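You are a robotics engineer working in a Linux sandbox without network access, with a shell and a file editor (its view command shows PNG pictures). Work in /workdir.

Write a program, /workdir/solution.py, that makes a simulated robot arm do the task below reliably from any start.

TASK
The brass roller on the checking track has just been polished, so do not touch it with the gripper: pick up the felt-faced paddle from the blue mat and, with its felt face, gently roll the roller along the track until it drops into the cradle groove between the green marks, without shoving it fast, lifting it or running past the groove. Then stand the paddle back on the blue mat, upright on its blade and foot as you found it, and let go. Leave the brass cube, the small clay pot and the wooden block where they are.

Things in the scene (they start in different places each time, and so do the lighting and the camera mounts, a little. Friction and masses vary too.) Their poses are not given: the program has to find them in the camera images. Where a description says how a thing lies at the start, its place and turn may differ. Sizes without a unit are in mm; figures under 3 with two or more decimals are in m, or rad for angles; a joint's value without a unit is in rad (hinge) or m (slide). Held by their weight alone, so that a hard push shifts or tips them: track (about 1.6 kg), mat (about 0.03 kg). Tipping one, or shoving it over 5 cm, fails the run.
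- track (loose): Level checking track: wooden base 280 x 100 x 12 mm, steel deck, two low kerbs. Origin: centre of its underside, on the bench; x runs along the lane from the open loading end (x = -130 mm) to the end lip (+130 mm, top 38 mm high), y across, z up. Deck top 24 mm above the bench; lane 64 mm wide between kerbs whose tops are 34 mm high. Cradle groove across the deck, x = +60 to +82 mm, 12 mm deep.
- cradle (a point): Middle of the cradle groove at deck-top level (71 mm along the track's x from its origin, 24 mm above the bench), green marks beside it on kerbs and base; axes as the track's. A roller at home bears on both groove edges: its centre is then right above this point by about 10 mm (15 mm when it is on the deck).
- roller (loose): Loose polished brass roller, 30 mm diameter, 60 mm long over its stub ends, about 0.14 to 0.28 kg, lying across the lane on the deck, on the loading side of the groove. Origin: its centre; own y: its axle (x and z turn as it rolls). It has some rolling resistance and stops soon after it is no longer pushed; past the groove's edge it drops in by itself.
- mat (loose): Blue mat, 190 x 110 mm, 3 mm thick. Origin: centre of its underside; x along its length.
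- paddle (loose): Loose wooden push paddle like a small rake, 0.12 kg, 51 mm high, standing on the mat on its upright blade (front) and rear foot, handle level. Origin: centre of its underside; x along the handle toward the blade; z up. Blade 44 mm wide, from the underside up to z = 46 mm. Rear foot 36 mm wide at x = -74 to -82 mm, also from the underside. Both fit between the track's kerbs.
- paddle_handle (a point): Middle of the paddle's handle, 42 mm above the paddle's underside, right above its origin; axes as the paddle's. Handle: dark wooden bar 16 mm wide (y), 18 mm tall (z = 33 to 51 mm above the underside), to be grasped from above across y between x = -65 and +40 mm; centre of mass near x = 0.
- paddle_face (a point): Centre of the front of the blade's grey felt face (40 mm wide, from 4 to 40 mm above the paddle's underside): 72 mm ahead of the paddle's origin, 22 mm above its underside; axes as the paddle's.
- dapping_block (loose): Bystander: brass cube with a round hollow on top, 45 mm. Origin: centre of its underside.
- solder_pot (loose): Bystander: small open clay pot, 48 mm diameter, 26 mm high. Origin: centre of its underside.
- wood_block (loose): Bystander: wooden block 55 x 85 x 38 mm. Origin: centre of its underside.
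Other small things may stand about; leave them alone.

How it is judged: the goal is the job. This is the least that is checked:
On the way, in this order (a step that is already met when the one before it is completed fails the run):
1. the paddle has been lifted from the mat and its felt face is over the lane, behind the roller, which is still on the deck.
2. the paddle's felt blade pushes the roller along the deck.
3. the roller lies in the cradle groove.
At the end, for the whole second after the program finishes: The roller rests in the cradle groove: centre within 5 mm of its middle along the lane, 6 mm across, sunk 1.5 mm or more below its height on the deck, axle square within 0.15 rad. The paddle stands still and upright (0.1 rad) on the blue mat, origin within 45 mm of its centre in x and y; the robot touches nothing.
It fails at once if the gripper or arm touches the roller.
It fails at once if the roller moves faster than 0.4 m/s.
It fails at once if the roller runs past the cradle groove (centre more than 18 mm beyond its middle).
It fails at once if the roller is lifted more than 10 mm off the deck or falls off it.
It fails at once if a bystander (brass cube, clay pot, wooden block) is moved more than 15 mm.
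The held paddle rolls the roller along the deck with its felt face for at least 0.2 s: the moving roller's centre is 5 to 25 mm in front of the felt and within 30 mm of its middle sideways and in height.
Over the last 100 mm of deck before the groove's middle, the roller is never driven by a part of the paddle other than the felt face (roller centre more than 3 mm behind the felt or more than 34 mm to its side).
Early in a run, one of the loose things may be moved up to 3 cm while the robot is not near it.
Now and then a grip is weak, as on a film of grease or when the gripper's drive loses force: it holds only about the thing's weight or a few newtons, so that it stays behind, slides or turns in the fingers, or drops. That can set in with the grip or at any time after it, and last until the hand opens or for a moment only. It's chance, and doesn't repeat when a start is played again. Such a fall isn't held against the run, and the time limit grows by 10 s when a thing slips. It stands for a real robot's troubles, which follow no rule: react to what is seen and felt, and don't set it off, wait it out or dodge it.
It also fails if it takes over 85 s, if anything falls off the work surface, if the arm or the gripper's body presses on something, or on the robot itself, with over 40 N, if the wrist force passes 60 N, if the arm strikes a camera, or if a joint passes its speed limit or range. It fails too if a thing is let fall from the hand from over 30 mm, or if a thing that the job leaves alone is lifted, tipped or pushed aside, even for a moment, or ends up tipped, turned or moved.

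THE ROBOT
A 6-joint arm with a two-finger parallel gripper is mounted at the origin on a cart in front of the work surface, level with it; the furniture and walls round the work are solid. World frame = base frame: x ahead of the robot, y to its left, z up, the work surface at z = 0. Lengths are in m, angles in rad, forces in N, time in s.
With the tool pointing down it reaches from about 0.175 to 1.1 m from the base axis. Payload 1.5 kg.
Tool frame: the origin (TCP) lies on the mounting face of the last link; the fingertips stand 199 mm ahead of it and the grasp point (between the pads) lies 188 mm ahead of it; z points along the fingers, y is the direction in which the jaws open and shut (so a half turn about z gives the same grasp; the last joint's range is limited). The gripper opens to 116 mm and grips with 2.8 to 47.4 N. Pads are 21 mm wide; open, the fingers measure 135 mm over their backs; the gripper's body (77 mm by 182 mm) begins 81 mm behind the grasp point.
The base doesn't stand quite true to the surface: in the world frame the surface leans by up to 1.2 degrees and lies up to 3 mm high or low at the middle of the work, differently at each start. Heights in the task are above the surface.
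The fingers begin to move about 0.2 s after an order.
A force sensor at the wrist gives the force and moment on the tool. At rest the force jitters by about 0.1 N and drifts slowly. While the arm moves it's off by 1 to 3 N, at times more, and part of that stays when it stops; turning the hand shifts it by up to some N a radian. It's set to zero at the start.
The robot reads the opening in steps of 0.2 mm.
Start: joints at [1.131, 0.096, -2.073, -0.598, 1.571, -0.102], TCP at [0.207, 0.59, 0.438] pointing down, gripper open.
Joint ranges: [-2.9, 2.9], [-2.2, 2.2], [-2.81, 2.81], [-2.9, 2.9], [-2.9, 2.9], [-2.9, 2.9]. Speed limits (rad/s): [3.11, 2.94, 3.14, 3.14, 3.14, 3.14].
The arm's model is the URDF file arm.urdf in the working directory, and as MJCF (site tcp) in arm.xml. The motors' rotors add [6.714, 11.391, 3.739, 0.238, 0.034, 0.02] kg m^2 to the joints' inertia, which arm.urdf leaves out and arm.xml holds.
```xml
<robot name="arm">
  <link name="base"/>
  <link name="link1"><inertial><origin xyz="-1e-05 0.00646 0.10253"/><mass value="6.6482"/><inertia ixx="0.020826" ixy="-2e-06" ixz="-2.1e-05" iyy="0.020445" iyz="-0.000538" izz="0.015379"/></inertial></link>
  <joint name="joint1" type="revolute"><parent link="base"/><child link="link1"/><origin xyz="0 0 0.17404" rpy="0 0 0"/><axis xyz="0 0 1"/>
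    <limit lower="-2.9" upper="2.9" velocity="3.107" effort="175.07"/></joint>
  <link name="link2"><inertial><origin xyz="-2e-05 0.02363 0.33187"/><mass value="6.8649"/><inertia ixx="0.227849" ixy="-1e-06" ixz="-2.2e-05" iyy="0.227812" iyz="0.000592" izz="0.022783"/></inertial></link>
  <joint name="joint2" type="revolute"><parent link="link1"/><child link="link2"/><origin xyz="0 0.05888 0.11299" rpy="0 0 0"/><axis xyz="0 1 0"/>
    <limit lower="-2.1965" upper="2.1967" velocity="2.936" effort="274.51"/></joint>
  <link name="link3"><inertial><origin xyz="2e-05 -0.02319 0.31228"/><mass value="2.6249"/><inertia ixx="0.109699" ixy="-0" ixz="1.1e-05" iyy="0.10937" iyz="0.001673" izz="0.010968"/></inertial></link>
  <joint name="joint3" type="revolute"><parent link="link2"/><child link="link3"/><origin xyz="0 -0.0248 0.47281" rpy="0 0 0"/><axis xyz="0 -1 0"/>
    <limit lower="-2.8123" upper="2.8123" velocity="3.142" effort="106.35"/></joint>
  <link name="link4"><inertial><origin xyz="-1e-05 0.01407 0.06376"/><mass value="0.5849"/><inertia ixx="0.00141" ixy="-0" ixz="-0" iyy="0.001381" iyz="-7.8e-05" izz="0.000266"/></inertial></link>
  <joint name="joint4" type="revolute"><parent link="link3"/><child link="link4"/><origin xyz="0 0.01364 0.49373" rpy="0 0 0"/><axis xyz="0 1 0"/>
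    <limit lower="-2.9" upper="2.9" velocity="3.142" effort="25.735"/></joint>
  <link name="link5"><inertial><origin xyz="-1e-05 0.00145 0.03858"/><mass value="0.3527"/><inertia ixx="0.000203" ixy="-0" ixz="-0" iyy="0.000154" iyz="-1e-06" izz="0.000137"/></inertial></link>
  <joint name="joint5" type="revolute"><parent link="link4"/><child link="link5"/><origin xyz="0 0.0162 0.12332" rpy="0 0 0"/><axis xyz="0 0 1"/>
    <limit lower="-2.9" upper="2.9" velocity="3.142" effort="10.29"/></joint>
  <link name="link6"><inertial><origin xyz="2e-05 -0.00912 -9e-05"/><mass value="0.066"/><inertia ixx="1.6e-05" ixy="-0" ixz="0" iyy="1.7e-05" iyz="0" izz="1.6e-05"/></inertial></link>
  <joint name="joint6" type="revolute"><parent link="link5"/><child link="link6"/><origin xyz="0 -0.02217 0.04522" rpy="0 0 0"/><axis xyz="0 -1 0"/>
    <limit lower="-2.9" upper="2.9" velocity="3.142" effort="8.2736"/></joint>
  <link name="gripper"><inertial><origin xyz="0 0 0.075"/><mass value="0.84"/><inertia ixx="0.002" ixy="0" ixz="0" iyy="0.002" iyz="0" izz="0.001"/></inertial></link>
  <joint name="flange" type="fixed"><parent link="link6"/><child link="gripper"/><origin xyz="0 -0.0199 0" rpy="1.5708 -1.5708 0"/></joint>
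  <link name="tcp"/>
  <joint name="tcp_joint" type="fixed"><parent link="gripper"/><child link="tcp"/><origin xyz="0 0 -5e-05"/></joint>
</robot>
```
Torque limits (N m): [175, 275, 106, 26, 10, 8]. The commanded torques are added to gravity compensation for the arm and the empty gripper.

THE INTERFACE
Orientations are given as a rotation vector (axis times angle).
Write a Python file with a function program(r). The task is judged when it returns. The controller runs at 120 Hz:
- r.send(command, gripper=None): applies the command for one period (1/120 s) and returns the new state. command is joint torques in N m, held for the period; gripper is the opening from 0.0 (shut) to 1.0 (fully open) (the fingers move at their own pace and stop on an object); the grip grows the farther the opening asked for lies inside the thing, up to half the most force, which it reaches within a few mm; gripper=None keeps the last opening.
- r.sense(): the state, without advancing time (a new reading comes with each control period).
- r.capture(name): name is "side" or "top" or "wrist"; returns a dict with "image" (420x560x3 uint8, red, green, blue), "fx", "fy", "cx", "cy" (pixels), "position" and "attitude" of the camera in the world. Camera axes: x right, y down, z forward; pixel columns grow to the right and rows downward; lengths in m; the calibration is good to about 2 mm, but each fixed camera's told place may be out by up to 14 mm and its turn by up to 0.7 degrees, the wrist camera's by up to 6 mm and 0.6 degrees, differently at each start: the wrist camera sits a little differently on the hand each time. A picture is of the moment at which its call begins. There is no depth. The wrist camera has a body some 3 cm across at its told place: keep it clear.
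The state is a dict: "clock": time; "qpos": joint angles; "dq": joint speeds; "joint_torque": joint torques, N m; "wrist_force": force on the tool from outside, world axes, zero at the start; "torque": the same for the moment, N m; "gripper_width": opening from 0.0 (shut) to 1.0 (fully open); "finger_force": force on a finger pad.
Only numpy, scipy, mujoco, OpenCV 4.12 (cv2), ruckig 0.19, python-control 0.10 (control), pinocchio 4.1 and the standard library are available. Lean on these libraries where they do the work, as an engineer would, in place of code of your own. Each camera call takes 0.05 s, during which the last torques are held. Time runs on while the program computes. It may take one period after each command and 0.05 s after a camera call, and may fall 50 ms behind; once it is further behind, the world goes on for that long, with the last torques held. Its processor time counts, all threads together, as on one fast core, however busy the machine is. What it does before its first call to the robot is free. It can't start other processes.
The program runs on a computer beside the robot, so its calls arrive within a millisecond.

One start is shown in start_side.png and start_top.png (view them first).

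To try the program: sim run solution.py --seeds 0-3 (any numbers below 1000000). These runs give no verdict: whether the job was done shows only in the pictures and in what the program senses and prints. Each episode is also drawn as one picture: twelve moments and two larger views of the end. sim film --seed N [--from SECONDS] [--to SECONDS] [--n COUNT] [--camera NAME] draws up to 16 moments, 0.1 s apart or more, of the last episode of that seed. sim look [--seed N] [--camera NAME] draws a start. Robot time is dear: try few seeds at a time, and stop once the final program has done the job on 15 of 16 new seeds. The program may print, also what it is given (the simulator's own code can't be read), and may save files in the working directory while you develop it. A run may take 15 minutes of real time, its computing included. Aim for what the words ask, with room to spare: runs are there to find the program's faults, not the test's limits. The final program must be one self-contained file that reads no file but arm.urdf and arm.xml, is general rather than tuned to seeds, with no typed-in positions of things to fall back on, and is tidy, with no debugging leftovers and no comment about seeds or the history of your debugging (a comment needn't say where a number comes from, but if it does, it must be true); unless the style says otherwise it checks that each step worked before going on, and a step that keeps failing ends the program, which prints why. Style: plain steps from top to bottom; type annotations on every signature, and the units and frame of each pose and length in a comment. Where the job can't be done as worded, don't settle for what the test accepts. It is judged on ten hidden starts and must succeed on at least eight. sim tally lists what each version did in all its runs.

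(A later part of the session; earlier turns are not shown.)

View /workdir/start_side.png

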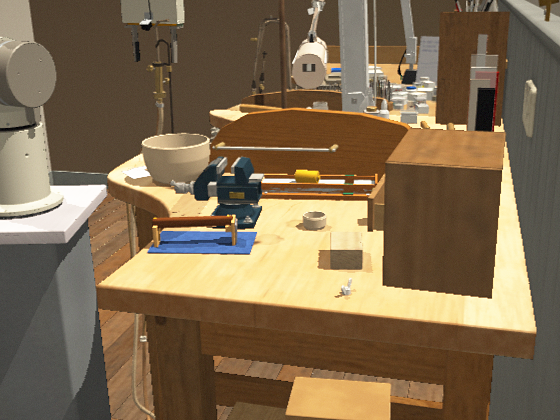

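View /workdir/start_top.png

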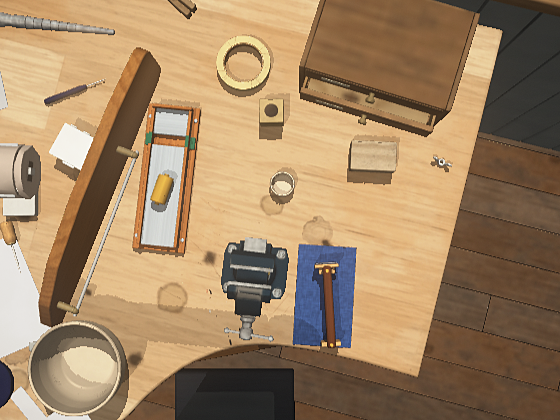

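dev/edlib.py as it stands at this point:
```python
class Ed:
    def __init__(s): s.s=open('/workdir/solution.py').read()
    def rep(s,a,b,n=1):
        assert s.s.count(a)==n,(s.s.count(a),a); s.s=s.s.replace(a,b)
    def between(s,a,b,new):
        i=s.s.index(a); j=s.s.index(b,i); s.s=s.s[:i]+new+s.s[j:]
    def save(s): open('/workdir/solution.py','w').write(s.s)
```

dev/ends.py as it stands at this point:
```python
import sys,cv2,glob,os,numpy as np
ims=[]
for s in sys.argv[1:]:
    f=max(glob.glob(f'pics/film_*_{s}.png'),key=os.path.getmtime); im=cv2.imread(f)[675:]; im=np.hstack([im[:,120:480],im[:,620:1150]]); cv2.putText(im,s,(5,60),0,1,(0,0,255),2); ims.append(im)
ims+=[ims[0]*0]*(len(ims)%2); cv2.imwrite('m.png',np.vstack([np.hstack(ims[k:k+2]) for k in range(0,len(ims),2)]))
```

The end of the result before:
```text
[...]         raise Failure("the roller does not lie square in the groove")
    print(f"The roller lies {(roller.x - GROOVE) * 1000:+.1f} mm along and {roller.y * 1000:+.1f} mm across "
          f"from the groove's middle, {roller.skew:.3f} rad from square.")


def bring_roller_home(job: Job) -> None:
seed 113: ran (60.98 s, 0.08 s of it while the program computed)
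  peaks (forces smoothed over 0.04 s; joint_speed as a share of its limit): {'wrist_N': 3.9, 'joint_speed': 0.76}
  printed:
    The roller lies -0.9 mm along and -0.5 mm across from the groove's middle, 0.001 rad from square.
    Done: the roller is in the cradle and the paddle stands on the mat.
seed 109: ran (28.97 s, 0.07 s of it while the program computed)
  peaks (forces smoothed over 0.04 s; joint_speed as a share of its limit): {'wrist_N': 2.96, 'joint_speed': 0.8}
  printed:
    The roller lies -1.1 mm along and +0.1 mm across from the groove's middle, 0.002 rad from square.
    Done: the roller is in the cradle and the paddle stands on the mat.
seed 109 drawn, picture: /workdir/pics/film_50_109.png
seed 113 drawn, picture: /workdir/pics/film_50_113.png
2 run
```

```bash
cd /workdir && python - <<'E'
import ast,re
s=open('solution.py').read(); t=ast.parse(s)
for f in ast.walk(t):
    if isinstance(f,ast.FunctionDef):
        if f.returns is None or any(a.annotation is None and a.arg!='self' for a in f.args.args): print('unannotated',f.name)
names=[n.name for n in ast.walk(t) if isinstance(n,(ast.FunctionDef,ast.ClassDef))]+re.findall(r'^([A-Z_]+) =',s,re.M)
print('unused',[n for n in names if len(re.findall(r'\b'+n+r'\b',s))<2]); print(re.findall(r'(?i)seed|debug|todo|open\(',s), len(s.splitlines()))
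E
sed -n '/^def calibrate/,/^class Furniture/p;/^# -* the arm/,/^# -* what the steps/p' solution.py
```

```text
unused []
[] 1189
def calibrate(track_view: View, mat_views: list[View], track: Array) -> tuple[Array, Array, Array]:
    """Fit the wrist camera's mount and the lie of the bench to pictures of the track and the mat.

    track is the track's rough pose in the world frame.
    Returns the camera's true pose in its told frame, and the track's and mat's in the world frame.
    """
    track, mat = spot_track(track_view, track), spot_mat(mat_views[-1])
    sightings = [(track_view, track, track_outline)] + [(view, mat, mat_outline) for view in mat_views]
    matches = []
    for view, frame, outline in sightings:
        seen, share = fit_pose([view], frame, outline, [0.01, 0.01, 0.005, 0.01, 0.02, 0.03], (20, 8, 3))
        if share < 0.4:
            raise Failure("the track or the mat does not fit its picture")
        matches.append(match_edges(view, seen, outline, 3))
    middle = pose(*(track[:3, 3] + mat[:3, 3]) / 2)                         # world frame
    leeway = np.array([0.003] * 3 + [0.005] * 3     # the mount (m, rad)
                      + [0.005, 0.02, 0.02]         # height (m) and lean (rad) of the bench
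                      + [0.01, 0.01, 0.03] * 2      # track and mat on the bench (m, m, rad)
                      + [1.0, 0.3])                 # pixels by which shading shifts the deck's edges

    def unpack(trial: Array) -> tuple[Array, Array, Array]:
        steps = trial * leeway
        bench = middle @ offset([0, 0, *steps[6:9], 0]) @ inverse(middle)
        return (offset(steps[:6]), bench @ track @ offset([*steps[9:11], 0, 0, 0, steps[11]]),
                bench @ mat @ offset([*steps[12:14], 0, 0, 0, steps[14]]))

    def misses(trial: Array) -> list[Array]:
        mount, *frames = unpack(trial)
        errors = [found.errors(replace(view, camera=view.camera @ mount), frames[min(index, 1)])
                  for index, ((view, _, _), found) in enumerate(zip(sightings, matches))]
        errors[0] -= np.where(np.abs(matches[0].points[:, 1]) > 0.03, *(trial * leeway)[15:])
        return errors

    def costs(trial: Array, tolerance: float) -> Array:
        """Misses over the tolerance (pixels) count for little; straying from the guess counts in full."""
        return np.r_[tolerance * np.arcsinh(np.concatenate(misses(trial)) / tolerance), 0.5 * trial]

    best = np.zeros(len(leeway))
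    for tolerance in (2.0, 0.3):
        best = least_squares(costs, best, max_nfev=12, args=(tolerance,)).x
    if max(np.quantile(np.abs(miss), 0.6) for miss in misses(best)) > 0.8 or np.abs(best[:6]).max() > 4:
        raise Failure("the pictures of the mat disagree")
    return unpack(best)


class Furniture:
# ---------------------------------------------------------------- the arm

PERIOD = 1 / 120                                            # s
HAND = pose(z=0.188, roll=np.pi)                            # pose of the hand, tool frame
DRY_FRICTION = np.array([9.0, 13.5, 7.0, 1.6, 0.6, 0.45])   # N m
WET_FRICTION = np.array([7.5, 10.0, 6.0, 0.5, 0.3, 0.3])    # N m s/rad
BANDWIDTH = 42.0                                            # rad/s
JAWS = 0.116                                                # m, the gripper's full opening
SIDESTEP = 0.064                                            # m, from the arm's plane to the base axis
WRIST_TURN = 162 * DEGREE                                   # rad, used of the last joint's range


class Arm:
    """Moves the hand along straight lines by computed torque, and takes pictures."""

    def __init__(self, r: Any) -> None:
        self.model = mujoco.MjModel.from_xml_path("arm.xml")
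        self.model.opt.gravity[:] = 0.0                 # the robot compensates for gravity itself
        self.data = mujoco.MjData(self.model)
        self.r = r
        self.state = r.sense()
        self.joints = np.array(self.state["qpos"])      # rad, as commanded
        self.speeds = np.zeros(6)                       # rad/s, as commanded
        self.integral = np.zeros(6)                     # rad
        self.force = np.zeros(3)                        # N, smoothed, world frame
        self.opening = JAWS                             # m, as commanded
        self.holding = False                            # whether the paddle is between the pads
        self.mount = np.eye(4)                          # true pose of the wrist camera, its told frame
        self.planner = ruckig.Ruckig(1, PERIOD)
        self.steer(np.eye(4))

    def steer(self, tip: Array) -> None:
        """From now on, move() places this frame (pose in the hand frame)."""
        self.tip = tip
        self.place = self.unwound(self.hand(self.joints) @ tip, np.pi)      # m and rad, as commanded

    def unwound(self, goal: Array, most: float) -> Array:
        """Coordinates of a pose of the tip (world frame), yawed at most so far (rad) from the arm."""
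        place = coordinates(goal)
        x, y, _ = (goal @ inverse(self.tip))[:3, 3]                         # m, the hand, world frame
        arm = np.arctan2(y, x) - np.arcsin(SIDESTEP / np.hypot(x, y))       # rad, the first joint
        place[3] = arm + np.clip((place[3] - arm + np.pi) % (2 * np.pi) - np.pi, -most, most)
        return place

    def where(self) -> Array:
        """Commanded pose of the tip, world frame."""
        return pose(*self.place)

    def hand(self, joints: Array | None = None) -> Array:
        """Pose of the hand in the world frame, now or at the given joint angles (rad)."""
        self.data.qpos[:] = self.state["qpos"] if joints is None else joints
        mujoco.mj_kinematics(self.model, self.data)
        tool = np.eye(4)
        tool[:3, :3], tool[:3, 3] = self.data.site_xmat[0].reshape(3, 3), self.data.site_xpos[0]
        return tool @ HAND

    def step(self) -> None:
        """Drive the tip to its commanded pose for one control period."""
        goal, joints, jacobian = self.where() @ inverse(self.tip), self.joints.copy(), np.zeros((6, 6))
        for _ in range(2):
            hand = self.hand(joints)
            mujoco.mj_comPos(self.model, self.data)
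            mujoco.mj_jac(self.model, self.data, jacobian[:3], jacobian[3:], hand[:3, 3].copy(),
                          self.model.site_bodyid[0])
            turn = Rotation.from_matrix(goal[:3, :3] @ hand[:3, :3].T).as_rotvec()
            joints += np.linalg.solve(jacobian, np.r_[goal[:3, 3] - hand[:3, 3], turn])
        speeds = (joints - self.joints) / PERIOD
        error = self.joints - self.state["qpos"]
        lag = (speeds + self.speeds) / 2 - self.state["dq"]
        self.integral += 8.0 * error * PERIOD
        self.data.qvel[:] = speeds
        self.data.qacc[:] = ((speeds - self.speeds) / PERIOD + 1.6 * BANDWIDTH * lag
                             + BANDWIDTH ** 2 * (error + self.integral))
        mujoco.mj_inverse(self.model, self.data)
        friction = DRY_FRICTION * np.tanh(speeds / 0.003) + WET_FRICTION * speeds
        self.joints, self.speeds = joints, speeds
        self.state = self.r.send(self.data.qfrc_inverse + friction, self.opening / JAWS)
        self.force += 0.3 * (self.state["wrist_force"] - self.force)

    def wait(self, seconds: float) -> None:
        """Hold still."""
        for _ in range(round(seconds / PERIOD)):
            self.step()

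    def feel(self, goal: Array, speed: float, limit: float) -> bool:
        """Move the tip to a pose (world frame) at up to speed (m/s).

        Stops short and returns True when the force on the hand changes by limit (N).
        """
        start, before = self.place, self.force.copy()
        travel = self.unwound(goal, WRIST_TURN) - start                     # m and rad
        size = np.array([np.linalg.norm(travel[:3]), np.abs(travel[3:]).max()]) + 1e-4      # m, rad
        path, point = ruckig.InputParameter(1), ruckig.OutputParameter(1)   # the share of the way
        path.target_position = [1.0]
        swing = min(np.hypot(*start[:2]), np.hypot(*goal[:2, 3]))           # m/s for 1 rad/s of the base
        path.max_velocity = [min([min(speed, swing), min(1.3, 0.25 + 6 * speed)] / size)]
        path.max_acceleration = [min([min(1.5, 0.2 + 4 * speed), 4.0] / size)]
        path.max_jerk = [min([12.0, 40.0] / size)]
        touched, halting, result = False, False, ruckig.Result.Working
        while result == ruckig.Result.Working:
            result = self.planner.update(path, point)
            point.pass_to_input(path)
            self.place = start + point.new_position[0] * travel
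            self.step()
            touched = touched or np.linalg.norm(self.force - before) > limit
            if not halting and (touched or self.has_lost_paddle()):
                halting, result = True, ruckig.Result.Working
                path.control_interface = ruckig.ControlInterface.Velocity
                path.max_acceleration, path.max_jerk = [min([2.0, 4.0] / size)], [min(50.0 / size)]
        if self.has_lost_paddle():
            self.holding = False
            raise Slip("the paddle has left the fingers")
        return touched

    def move(self, goal: Array, speed: float) -> None:
        """Move the tip to a pose (world frame) at up to speed (m/s), expecting nothing in the way."""
        if self.feel(goal, speed, 3.5 if speed < 0.1 else 7.0 + 6.0 * speed):
            raise Failure("the hand or the paddle met something on its way")

    def rise(self, height: float, speed: float) -> None:
        """Move the tip straight up to at least this height (m, world frame)."""
        self.feel(pose(z=max(0.0, height - self.where()[2, 3])) @ self.where(), speed, 25.0)

    def look(self, name: str = "wrist") -> View:
        """Let the arm settle and take a picture."""
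        self.wait(0.05)
        shot = self.r.capture(name)
        camera = offset(np.r_[shot["position"], shot["attitude"]])
        return View(shot["image"].astype(np.float32), np.array([shot["fx"], shot["fy"]]),
                    np.array([shot["cx"], shot["cy"]]), camera @ self.mount if name == "wrist" else camera)

    def gap(self) -> float:
        """Opening (m) between the pads."""
        return self.state["gripper_width"] * JAWS

    def has_lost_paddle(self) -> bool:
        """Whether the fingers have shut on nothing where the handle should be."""
        return self.holding and self.gap() < 0.012

    def set_jaws(self, opening: float) -> None:
        """Open or shut the fingers towards this opening (m) and wait until they stop."""
        self.opening = opening
        self.wait(0.3)
        before = np.inf
        while abs(self.gap() - before) > 0.0005:
            before = self.gap()
            self.wait(0.08)


# ---------------------------------------------------------------- what the steps share
```

```bash
cd /workdir && python - <<'E'
import sys; sys.path.insert(0,'dev')
from edlib import Ed
e=Ed()
e.rep('''    def unpack(trial: Array) -> tuple[Array, Array, Array]:
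''','''    def unpack(trial: Array) -> tuple[Array, Array, Array]:
        """The three poses that calibrate() returns, for trial values in units of the leeway."""
''')
e.rep('''    def misses(trial: Array) -> list[Array]:
''','''    def misses(trial: Array) -> list[Array]:
        """Misses (pixels) in each picture."""
''')
e.rep('np.pi)      # m and rad, as commanded','np.pi)      # m and rad, world frame')
e.save()
E
md5sum solution.py; sim run solution.py --seeds 116-119 | grep -v drawn; sim run solution.py --seeds 120-123 | grep -v drawn; python dev/ends.py 116 117 118 119 120 121 122 123
```

View /workdir/m.png

```text
b136ebadcef6e71c56a60f6b084d67a0  solution.py
seed 116: ran (29.24 s, 0.19 s of it while the program computed)
  peaks (forces smoothed over 0.04 s; joint_speed as a share of its limit): {'wrist_N': 3.37, 'joint_speed': 0.53}
  printed:
    The roller lies -1.1 mm along and +0.4 mm across from the groove's middle, 0.001 rad from square.
    Done: the roller is in the cradle and the paddle stands on the mat.
seed 117: ran (28.52 s, 0.09 s of it while the program computed)
  peaks (forces smoothed over 0.04 s; joint_speed as a share of its limit): {'wrist_N': 4.02, 'joint_speed': 0.75}
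  printed:
    The roller lies -0.9 mm along and -0.1 mm across from the groove's middle, 0.000 rad from square.
    Done: the roller is in the cradle and the paddle stands on the mat.
seed 118: ran (34.2 s, 0.1 s of it while the program computed)
  peaks (forces smoothed over 0.04 s; joint_speed as a share of its limit): {'wrist_N': 4.71, 'joint_speed': 0.67}
  printed:
    Trying again at 11 s: the grip has gone weak.
    The roller lies -0.7 mm along and -0.6 mm across from the groove's middle, 0.002 rad from square.
    Done: the roller is in the cradle and the paddle stands on the mat.
seed 119: ran (27.88 s, 0.1 s of it while the program computed)
  peaks (forces smoothed over 0.04 s; joint_speed as a share of its limit): {'wrist_N': 2.71, 'joint_speed': 0.72}
  printed:
    The roller lies -1.0 mm along and -0.6 mm across from the groove's middle, 0.004 rad from square.
    Done: the roller is in the cradle and the paddle stands on the mat.
4 run
seed 120: ran (28.29 s, 0.17 s of it while the program computed)
  peaks (forces smoothed over 0.04 s; joint_speed as a share of its limit): {'wrist_N': 2.97, 'joint_speed': 0.74}
  printed:
    The roller lies -1.6 mm along and +0.5 mm across from the groove's middle, 0.003 rad from square.
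    Done: the roller is in the cradle and the paddle stands on the mat.
seed 121: ran (27.82 s, 0.11 s of it while the program computed)
  peaks (forces smoothed over 0.04 s; joint_speed as a share of its limit): {'wrist_N': 3.05, 'joint_speed': 0.73}
  printed:
    The roller lies -0.5 mm along and +1.3 mm across from the groove's middle, 0.002 rad from square.
    Done: the roller is in the cradle and the paddle stands on the mat.
seed 122: ran (27.46 s, 0.07 s of it while the program computed)
  peaks (forces smoothed over 0.04 s; joint_speed as a share of its limit): {'wrist_N': 3.96, 'joint_speed': 0.75}
  printed:
    The roller lies -1.1 mm along and -0.0 mm across from the groove's middle, 0.001 rad from square.
    Done: the roller is in the cradle and the paddle stands on the mat.
seed 123: ran (30.1 s, 0.1 s of it while the program computed)
  peaks (forces smoothed over 0.04 s; joint_speed as a share of its limit): {'wrist_N': 3.08, 'joint_speed': 0.72}
  printed:
    The roller lies -0.8 mm along and +0.2 mm across from the groove's middle, 0.007 rad from square.
    Done: the roller is in the cradle and the paddle stands on the mat.
4 run
```

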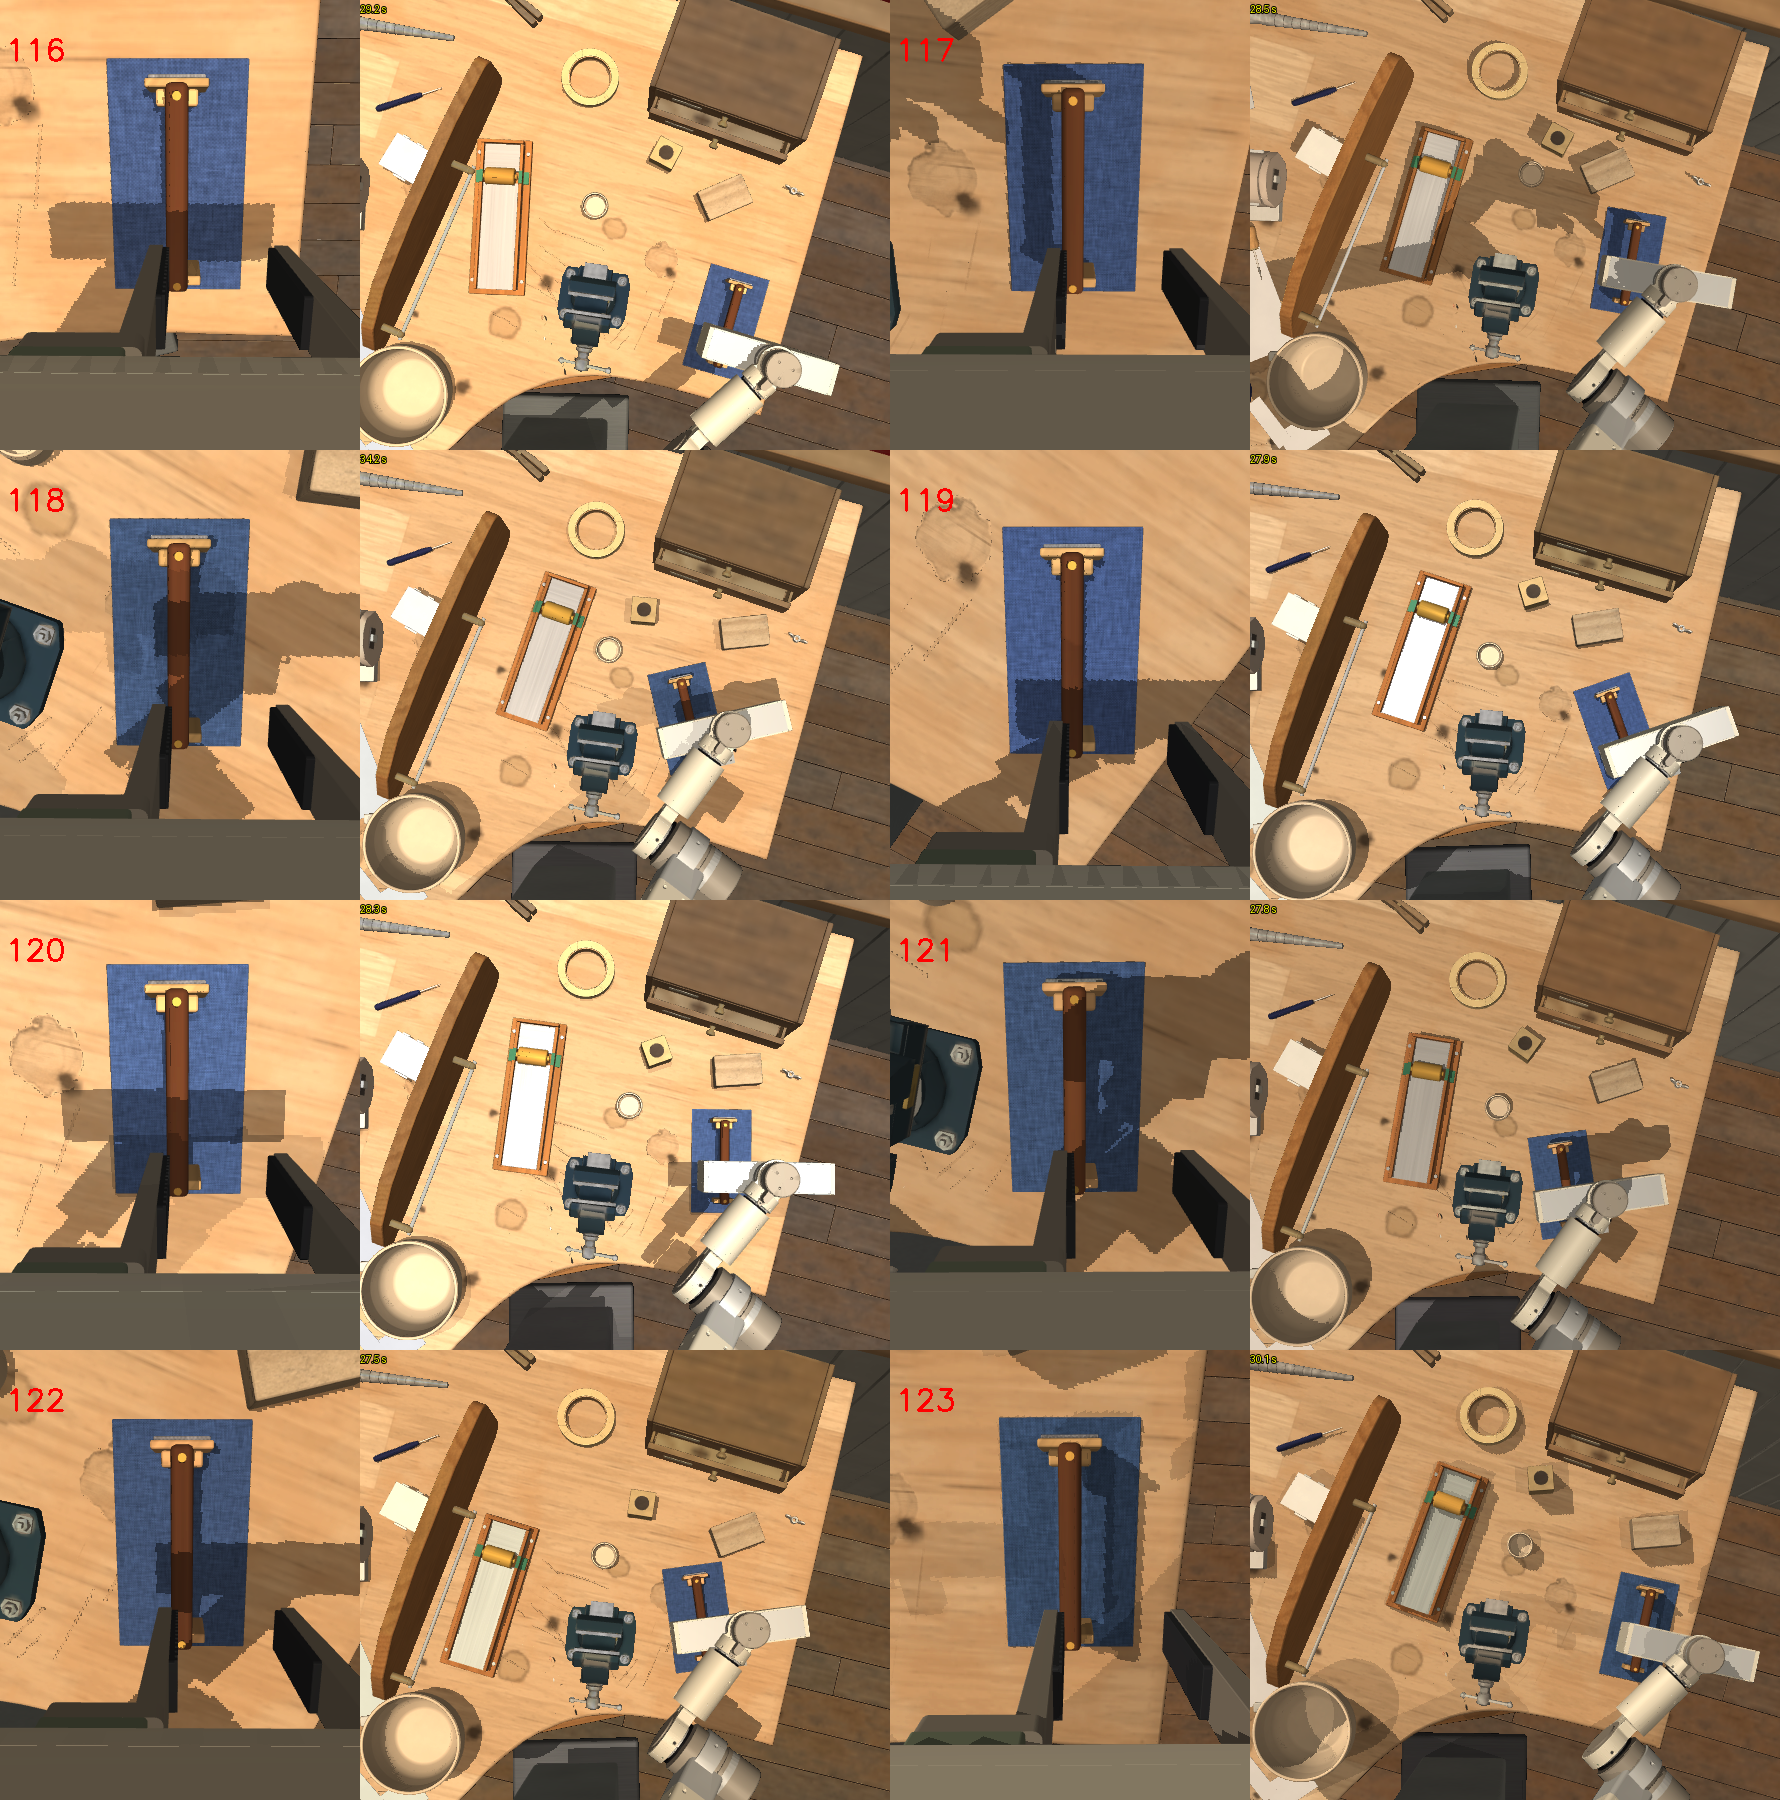

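```bash
cd /workdir && sim run solution.py --seeds 124-127 | grep -v drawn; sim run solution.py --seeds 128-131 | grep -v drawn; python dev/ends.py 124 125 126 127 128 129 130 131; md5sum solution.py; sim tally
```

View /workdir/m.png

```text
seed 124: ran (37.48 s, 0.12 s of it while the program computed)
  peaks (forces smoothed over 0.04 s; joint_speed as a share of its limit): {'wrist_N': 14.28, 'joint_speed': 0.61}
  printed:
    Trying again at 11 s: the paddle has shifted in the fingers.
    The roller lies -0.3 mm along and +1.5 mm across from the groove's middle, 0.000 rad from square.
    Done: the roller is in the cradle and the paddle stands on the mat.
seed 125: ran (29.89 s, 0.09 s of it while the program computed)
  peaks (forces smoothed over 0.04 s; joint_speed as a share of its limit): {'wrist_N': 3.13, 'joint_speed': 0.69}
  printed:
    The roller lies -0.9 mm along and +1.3 mm across from the groove's middle, 0.001 rad from square.
    Done: the roller is in the cradle and the paddle stands on the mat.
seed 126: ran (28.72 s, 0.09 s of it while the program computed)
  peaks (forces smoothed over 0.04 s; joint_speed as a share of its limit): {'wrist_N': 5.1, 'joint_speed': 0.63}
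  printed:
    The roller lies -0.5 mm along and +0.1 mm across from the groove's middle, 0.003 rad from square.
    Done: the roller is in the cradle and the paddle stands on the mat.
seed 127: ran (43.07 s, 0.17 s of it while the program computed)
  peaks (forces smoothed over 0.04 s; joint_speed as a share of its limit): {'wrist_N': 3.81, 'joint_speed': 0.58}
  printed:
    There is no room beside the track to centre the roller in the groove.
    The roller lies -1.1 mm along and +4.5 mm across from the groove's middle, 0.038 rad from square.
    Done: the roller is in the cradle and the paddle stands on the mat.
4 run
seed 128: ran (20.57 s)
  peaks (forces smoothed over 0.04 s; joint_speed as a share of its limit): {'wrist_N': 1.51, 'joint_speed': 0.73}
  printed:
    Surveying again: the track is not in sight.
    Surveying again: the track is not in sight.
    Gave up: the track is not in sight.
seed 129: ran (27.77 s, 0.07 s of it while the program computed)
  peaks (forces smoothed over 0.04 s; joint_speed as a share of its limit): {'wrist_N': 4.56, 'joint_speed': 0.73}
  printed:
    The roller lies -0.5 mm along and +0.8 mm across from the groove's middle, 0.001 rad from square.
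    Done: the roller is in the cradle and the paddle stands on the mat.
seed 130: ran (53.54 s, 0.23 s of it while the program computed)
  peaks (forces smoothed over 0.04 s; joint_speed as a share of its limit): {'wrist_N': 3.89, 'joint_speed': 0.64}
  printed:
    Trying again at 11 s: the paddle has shifted in the fingers.
    The roller lies -1.1 mm along and +2.0 mm across from the groove's middle, 0.001 rad from square.
    Done: the roller is in the cradle and the paddle stands on the mat.
seed 131: ran (31.31 s, 0.09 s of it while the program computed)
  peaks (forces smoothed over 0.04 s; joint_speed as a share of its limit): {'wrist_N': 4.27, 'joint_speed': 0.79}
  printed:
    The roller lies -1.1 mm along and +1.3 mm across from the groove's middle, 0.000 rad from square.
    Done: the roller is in the cradle and the paddle stands on the mat.
4 run
b136ebadcef6e71c56a60f6b084d67a0  solution.py
versions 1-7: 7 runs
version 8, dev/dbg.py: 3 runs, on seeds 0,11,30; peak wrist force 14 N, highest fall 1 mm, largest shift of a thing to be left alone 0 mm
version 9, dev/dbg.py: 6 runs, on seeds 4,9,43,52,65,79; peak wrist force 35 N, highest fall 9 mm, largest shift of a thing to be left alone 0 mm
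version 10, dev/dbg.py: 4 runs, on seeds 9,52,65,79; peak wrist force 9 N, highest fall 0 mm, largest shift of a thing to be left alone 0 mm
version 11, dev/dbg.py: 3 runs, on seeds 35,45,60; peak wrist force 5 N, highest fall 0 mm, largest shift of a thing to be left alone 0 mm
version 12, dev/dbgf.py: 2 runs, on seeds 0,11; peak wrist force 11 N, highest fall 4 mm, largest shift of a thing to be left alone 0 mm
version 13, solution.py: 8 runs, on seeds 100-107; peak wrist force 5 N, highest fall 1 mm, largest shift of a thing to be left alone 0 mm
version 14, solution.py: 8 runs, on seeds 108-115; peak wrist force 4 N, highest fall 1 mm, largest shift of a thing to be left alone 0 mm
version 15, dev/dbgs.py: 2 runs, on seeds 109,114; peak wrist force 2 N, highest fall 0 mm, largest shift of a thing to be left alone 0 mm
version 16, dev/dbgs.py: 3 runs, on seeds 109,113-114; peak wrist force 2 N, highest fall 0 mm, largest shift of a thing to be left alone 0 mm
version 17, dev/dbg.py: 2 runs, on seeds 113-114; peak wrist force 5 N, highest fall 1 mm, largest shift of a thing to be left alone 0 mm
version 18, solution.py: 2 runs, on seeds 109,113; peak wrist force 4 N, highest fall 0 mm, largest shift of a thing to be left alone 0 mm
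version 19, solution.py as it stands: 16 runs, on seeds 116-131; peak wrist force 14 N, highest fall 1 mm, largest shift of a thing to be left alone 0 mm
```

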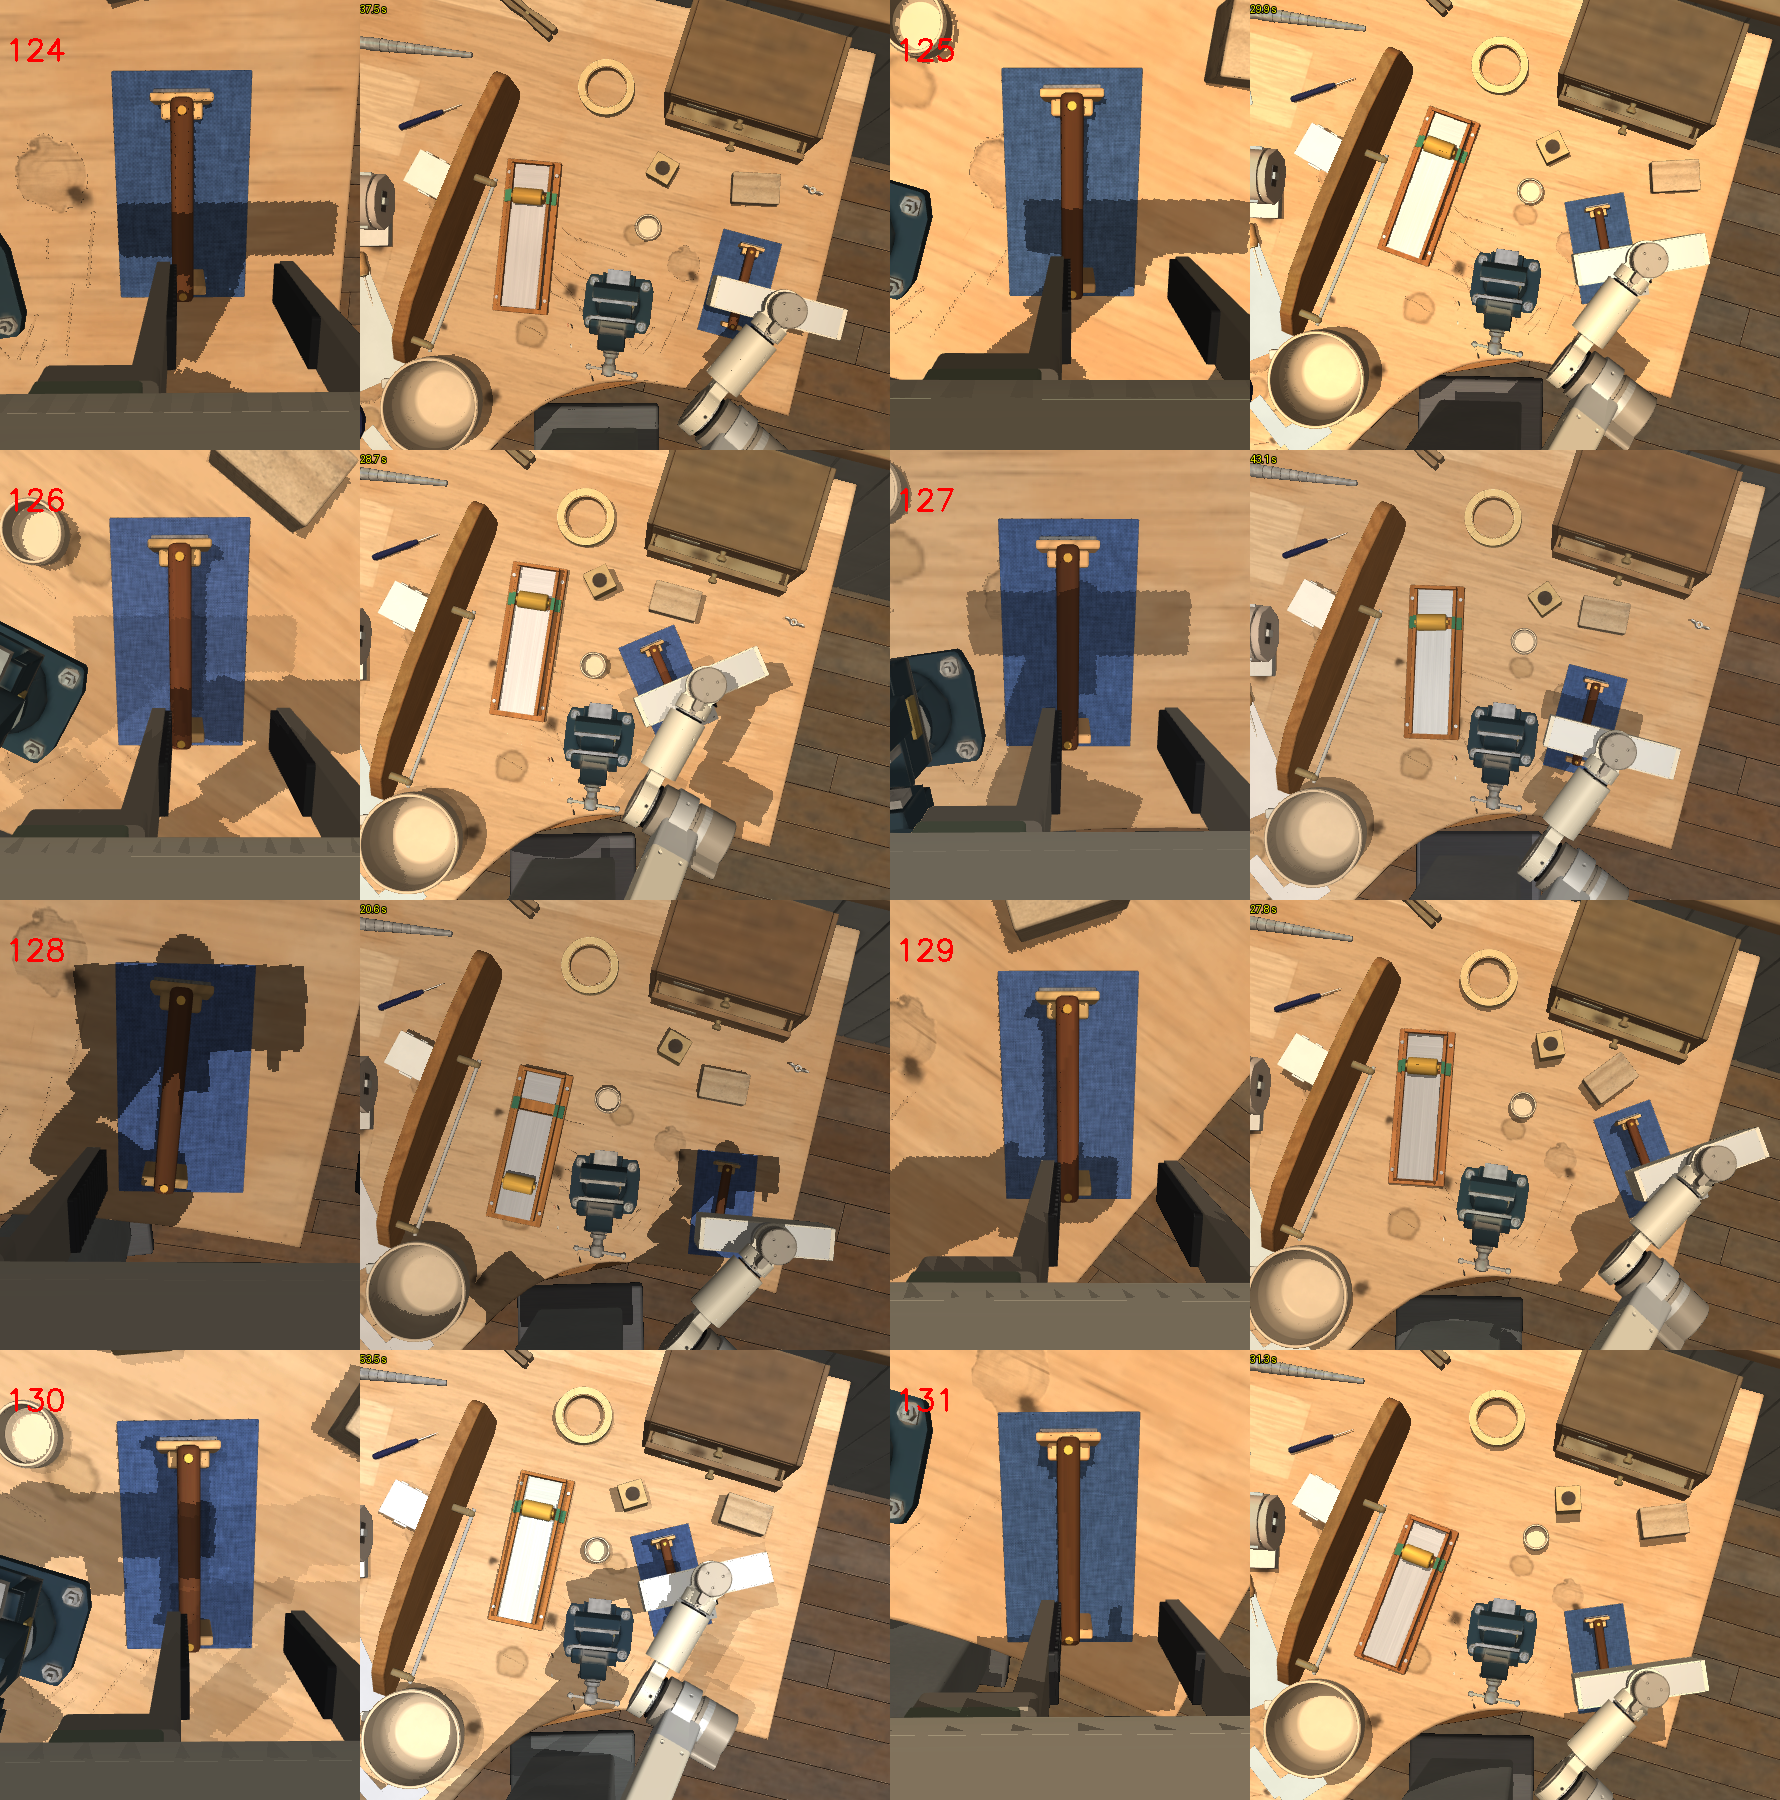

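```bash
cd /workdir && sim film --seed 128 --from 2.9 --to 3.8 --n 4 --camera wrist; sim film --seed 127 --from 32 --to 36.5 --n 6 --camera wrist; ls -t pics | head -3
```

```text
picture: /workdir/pics/part_0_128.png
picture: /workdir/pics/part_1_127.png
part_1_127.png
part_0_128.png
film_66_131.png
```

View /workdir/pics/part_0_128.png

View /workdir/pics/part_1_127.png

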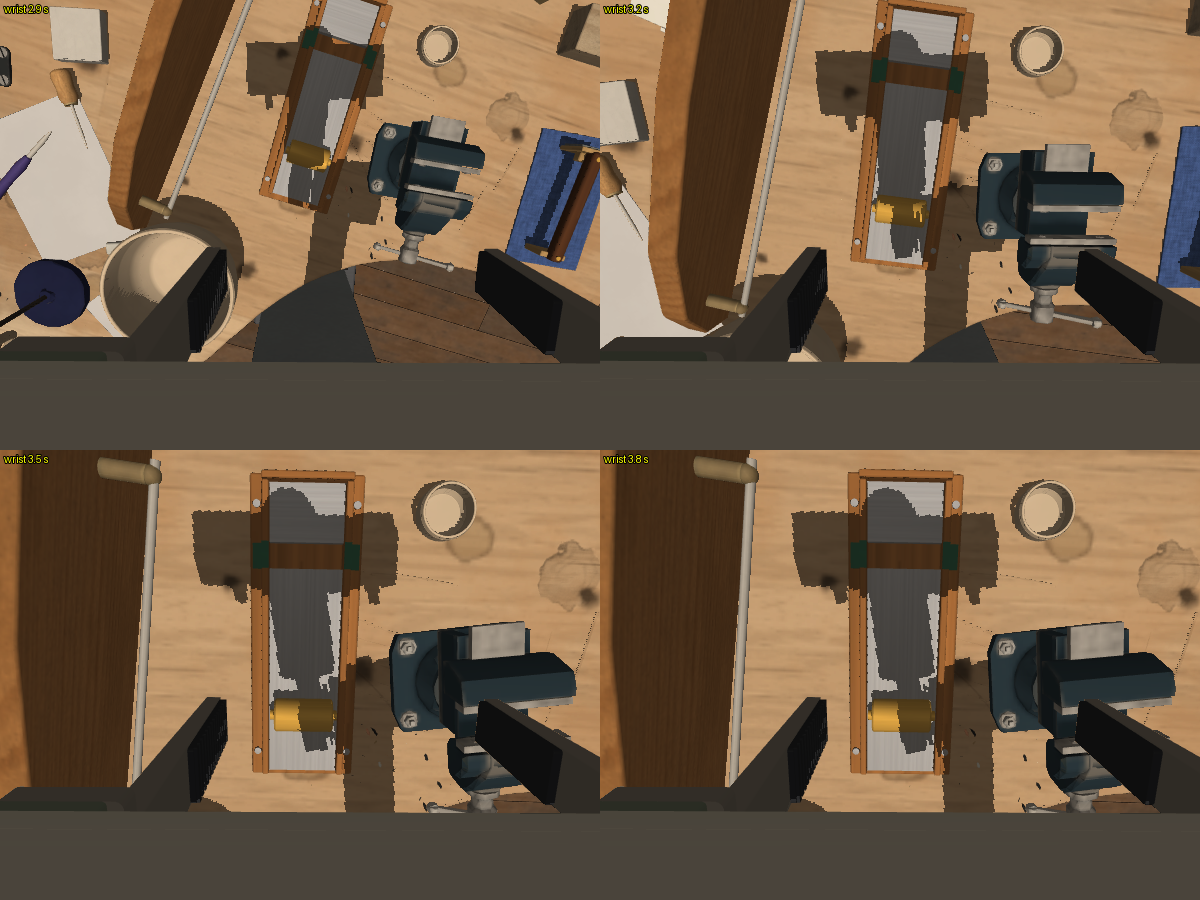

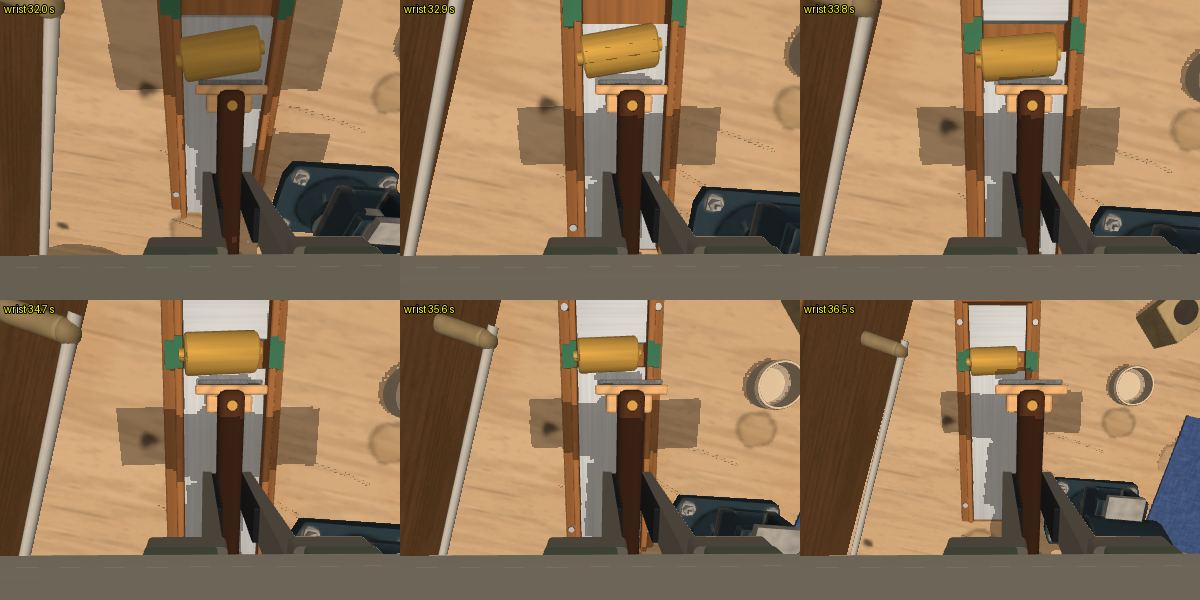

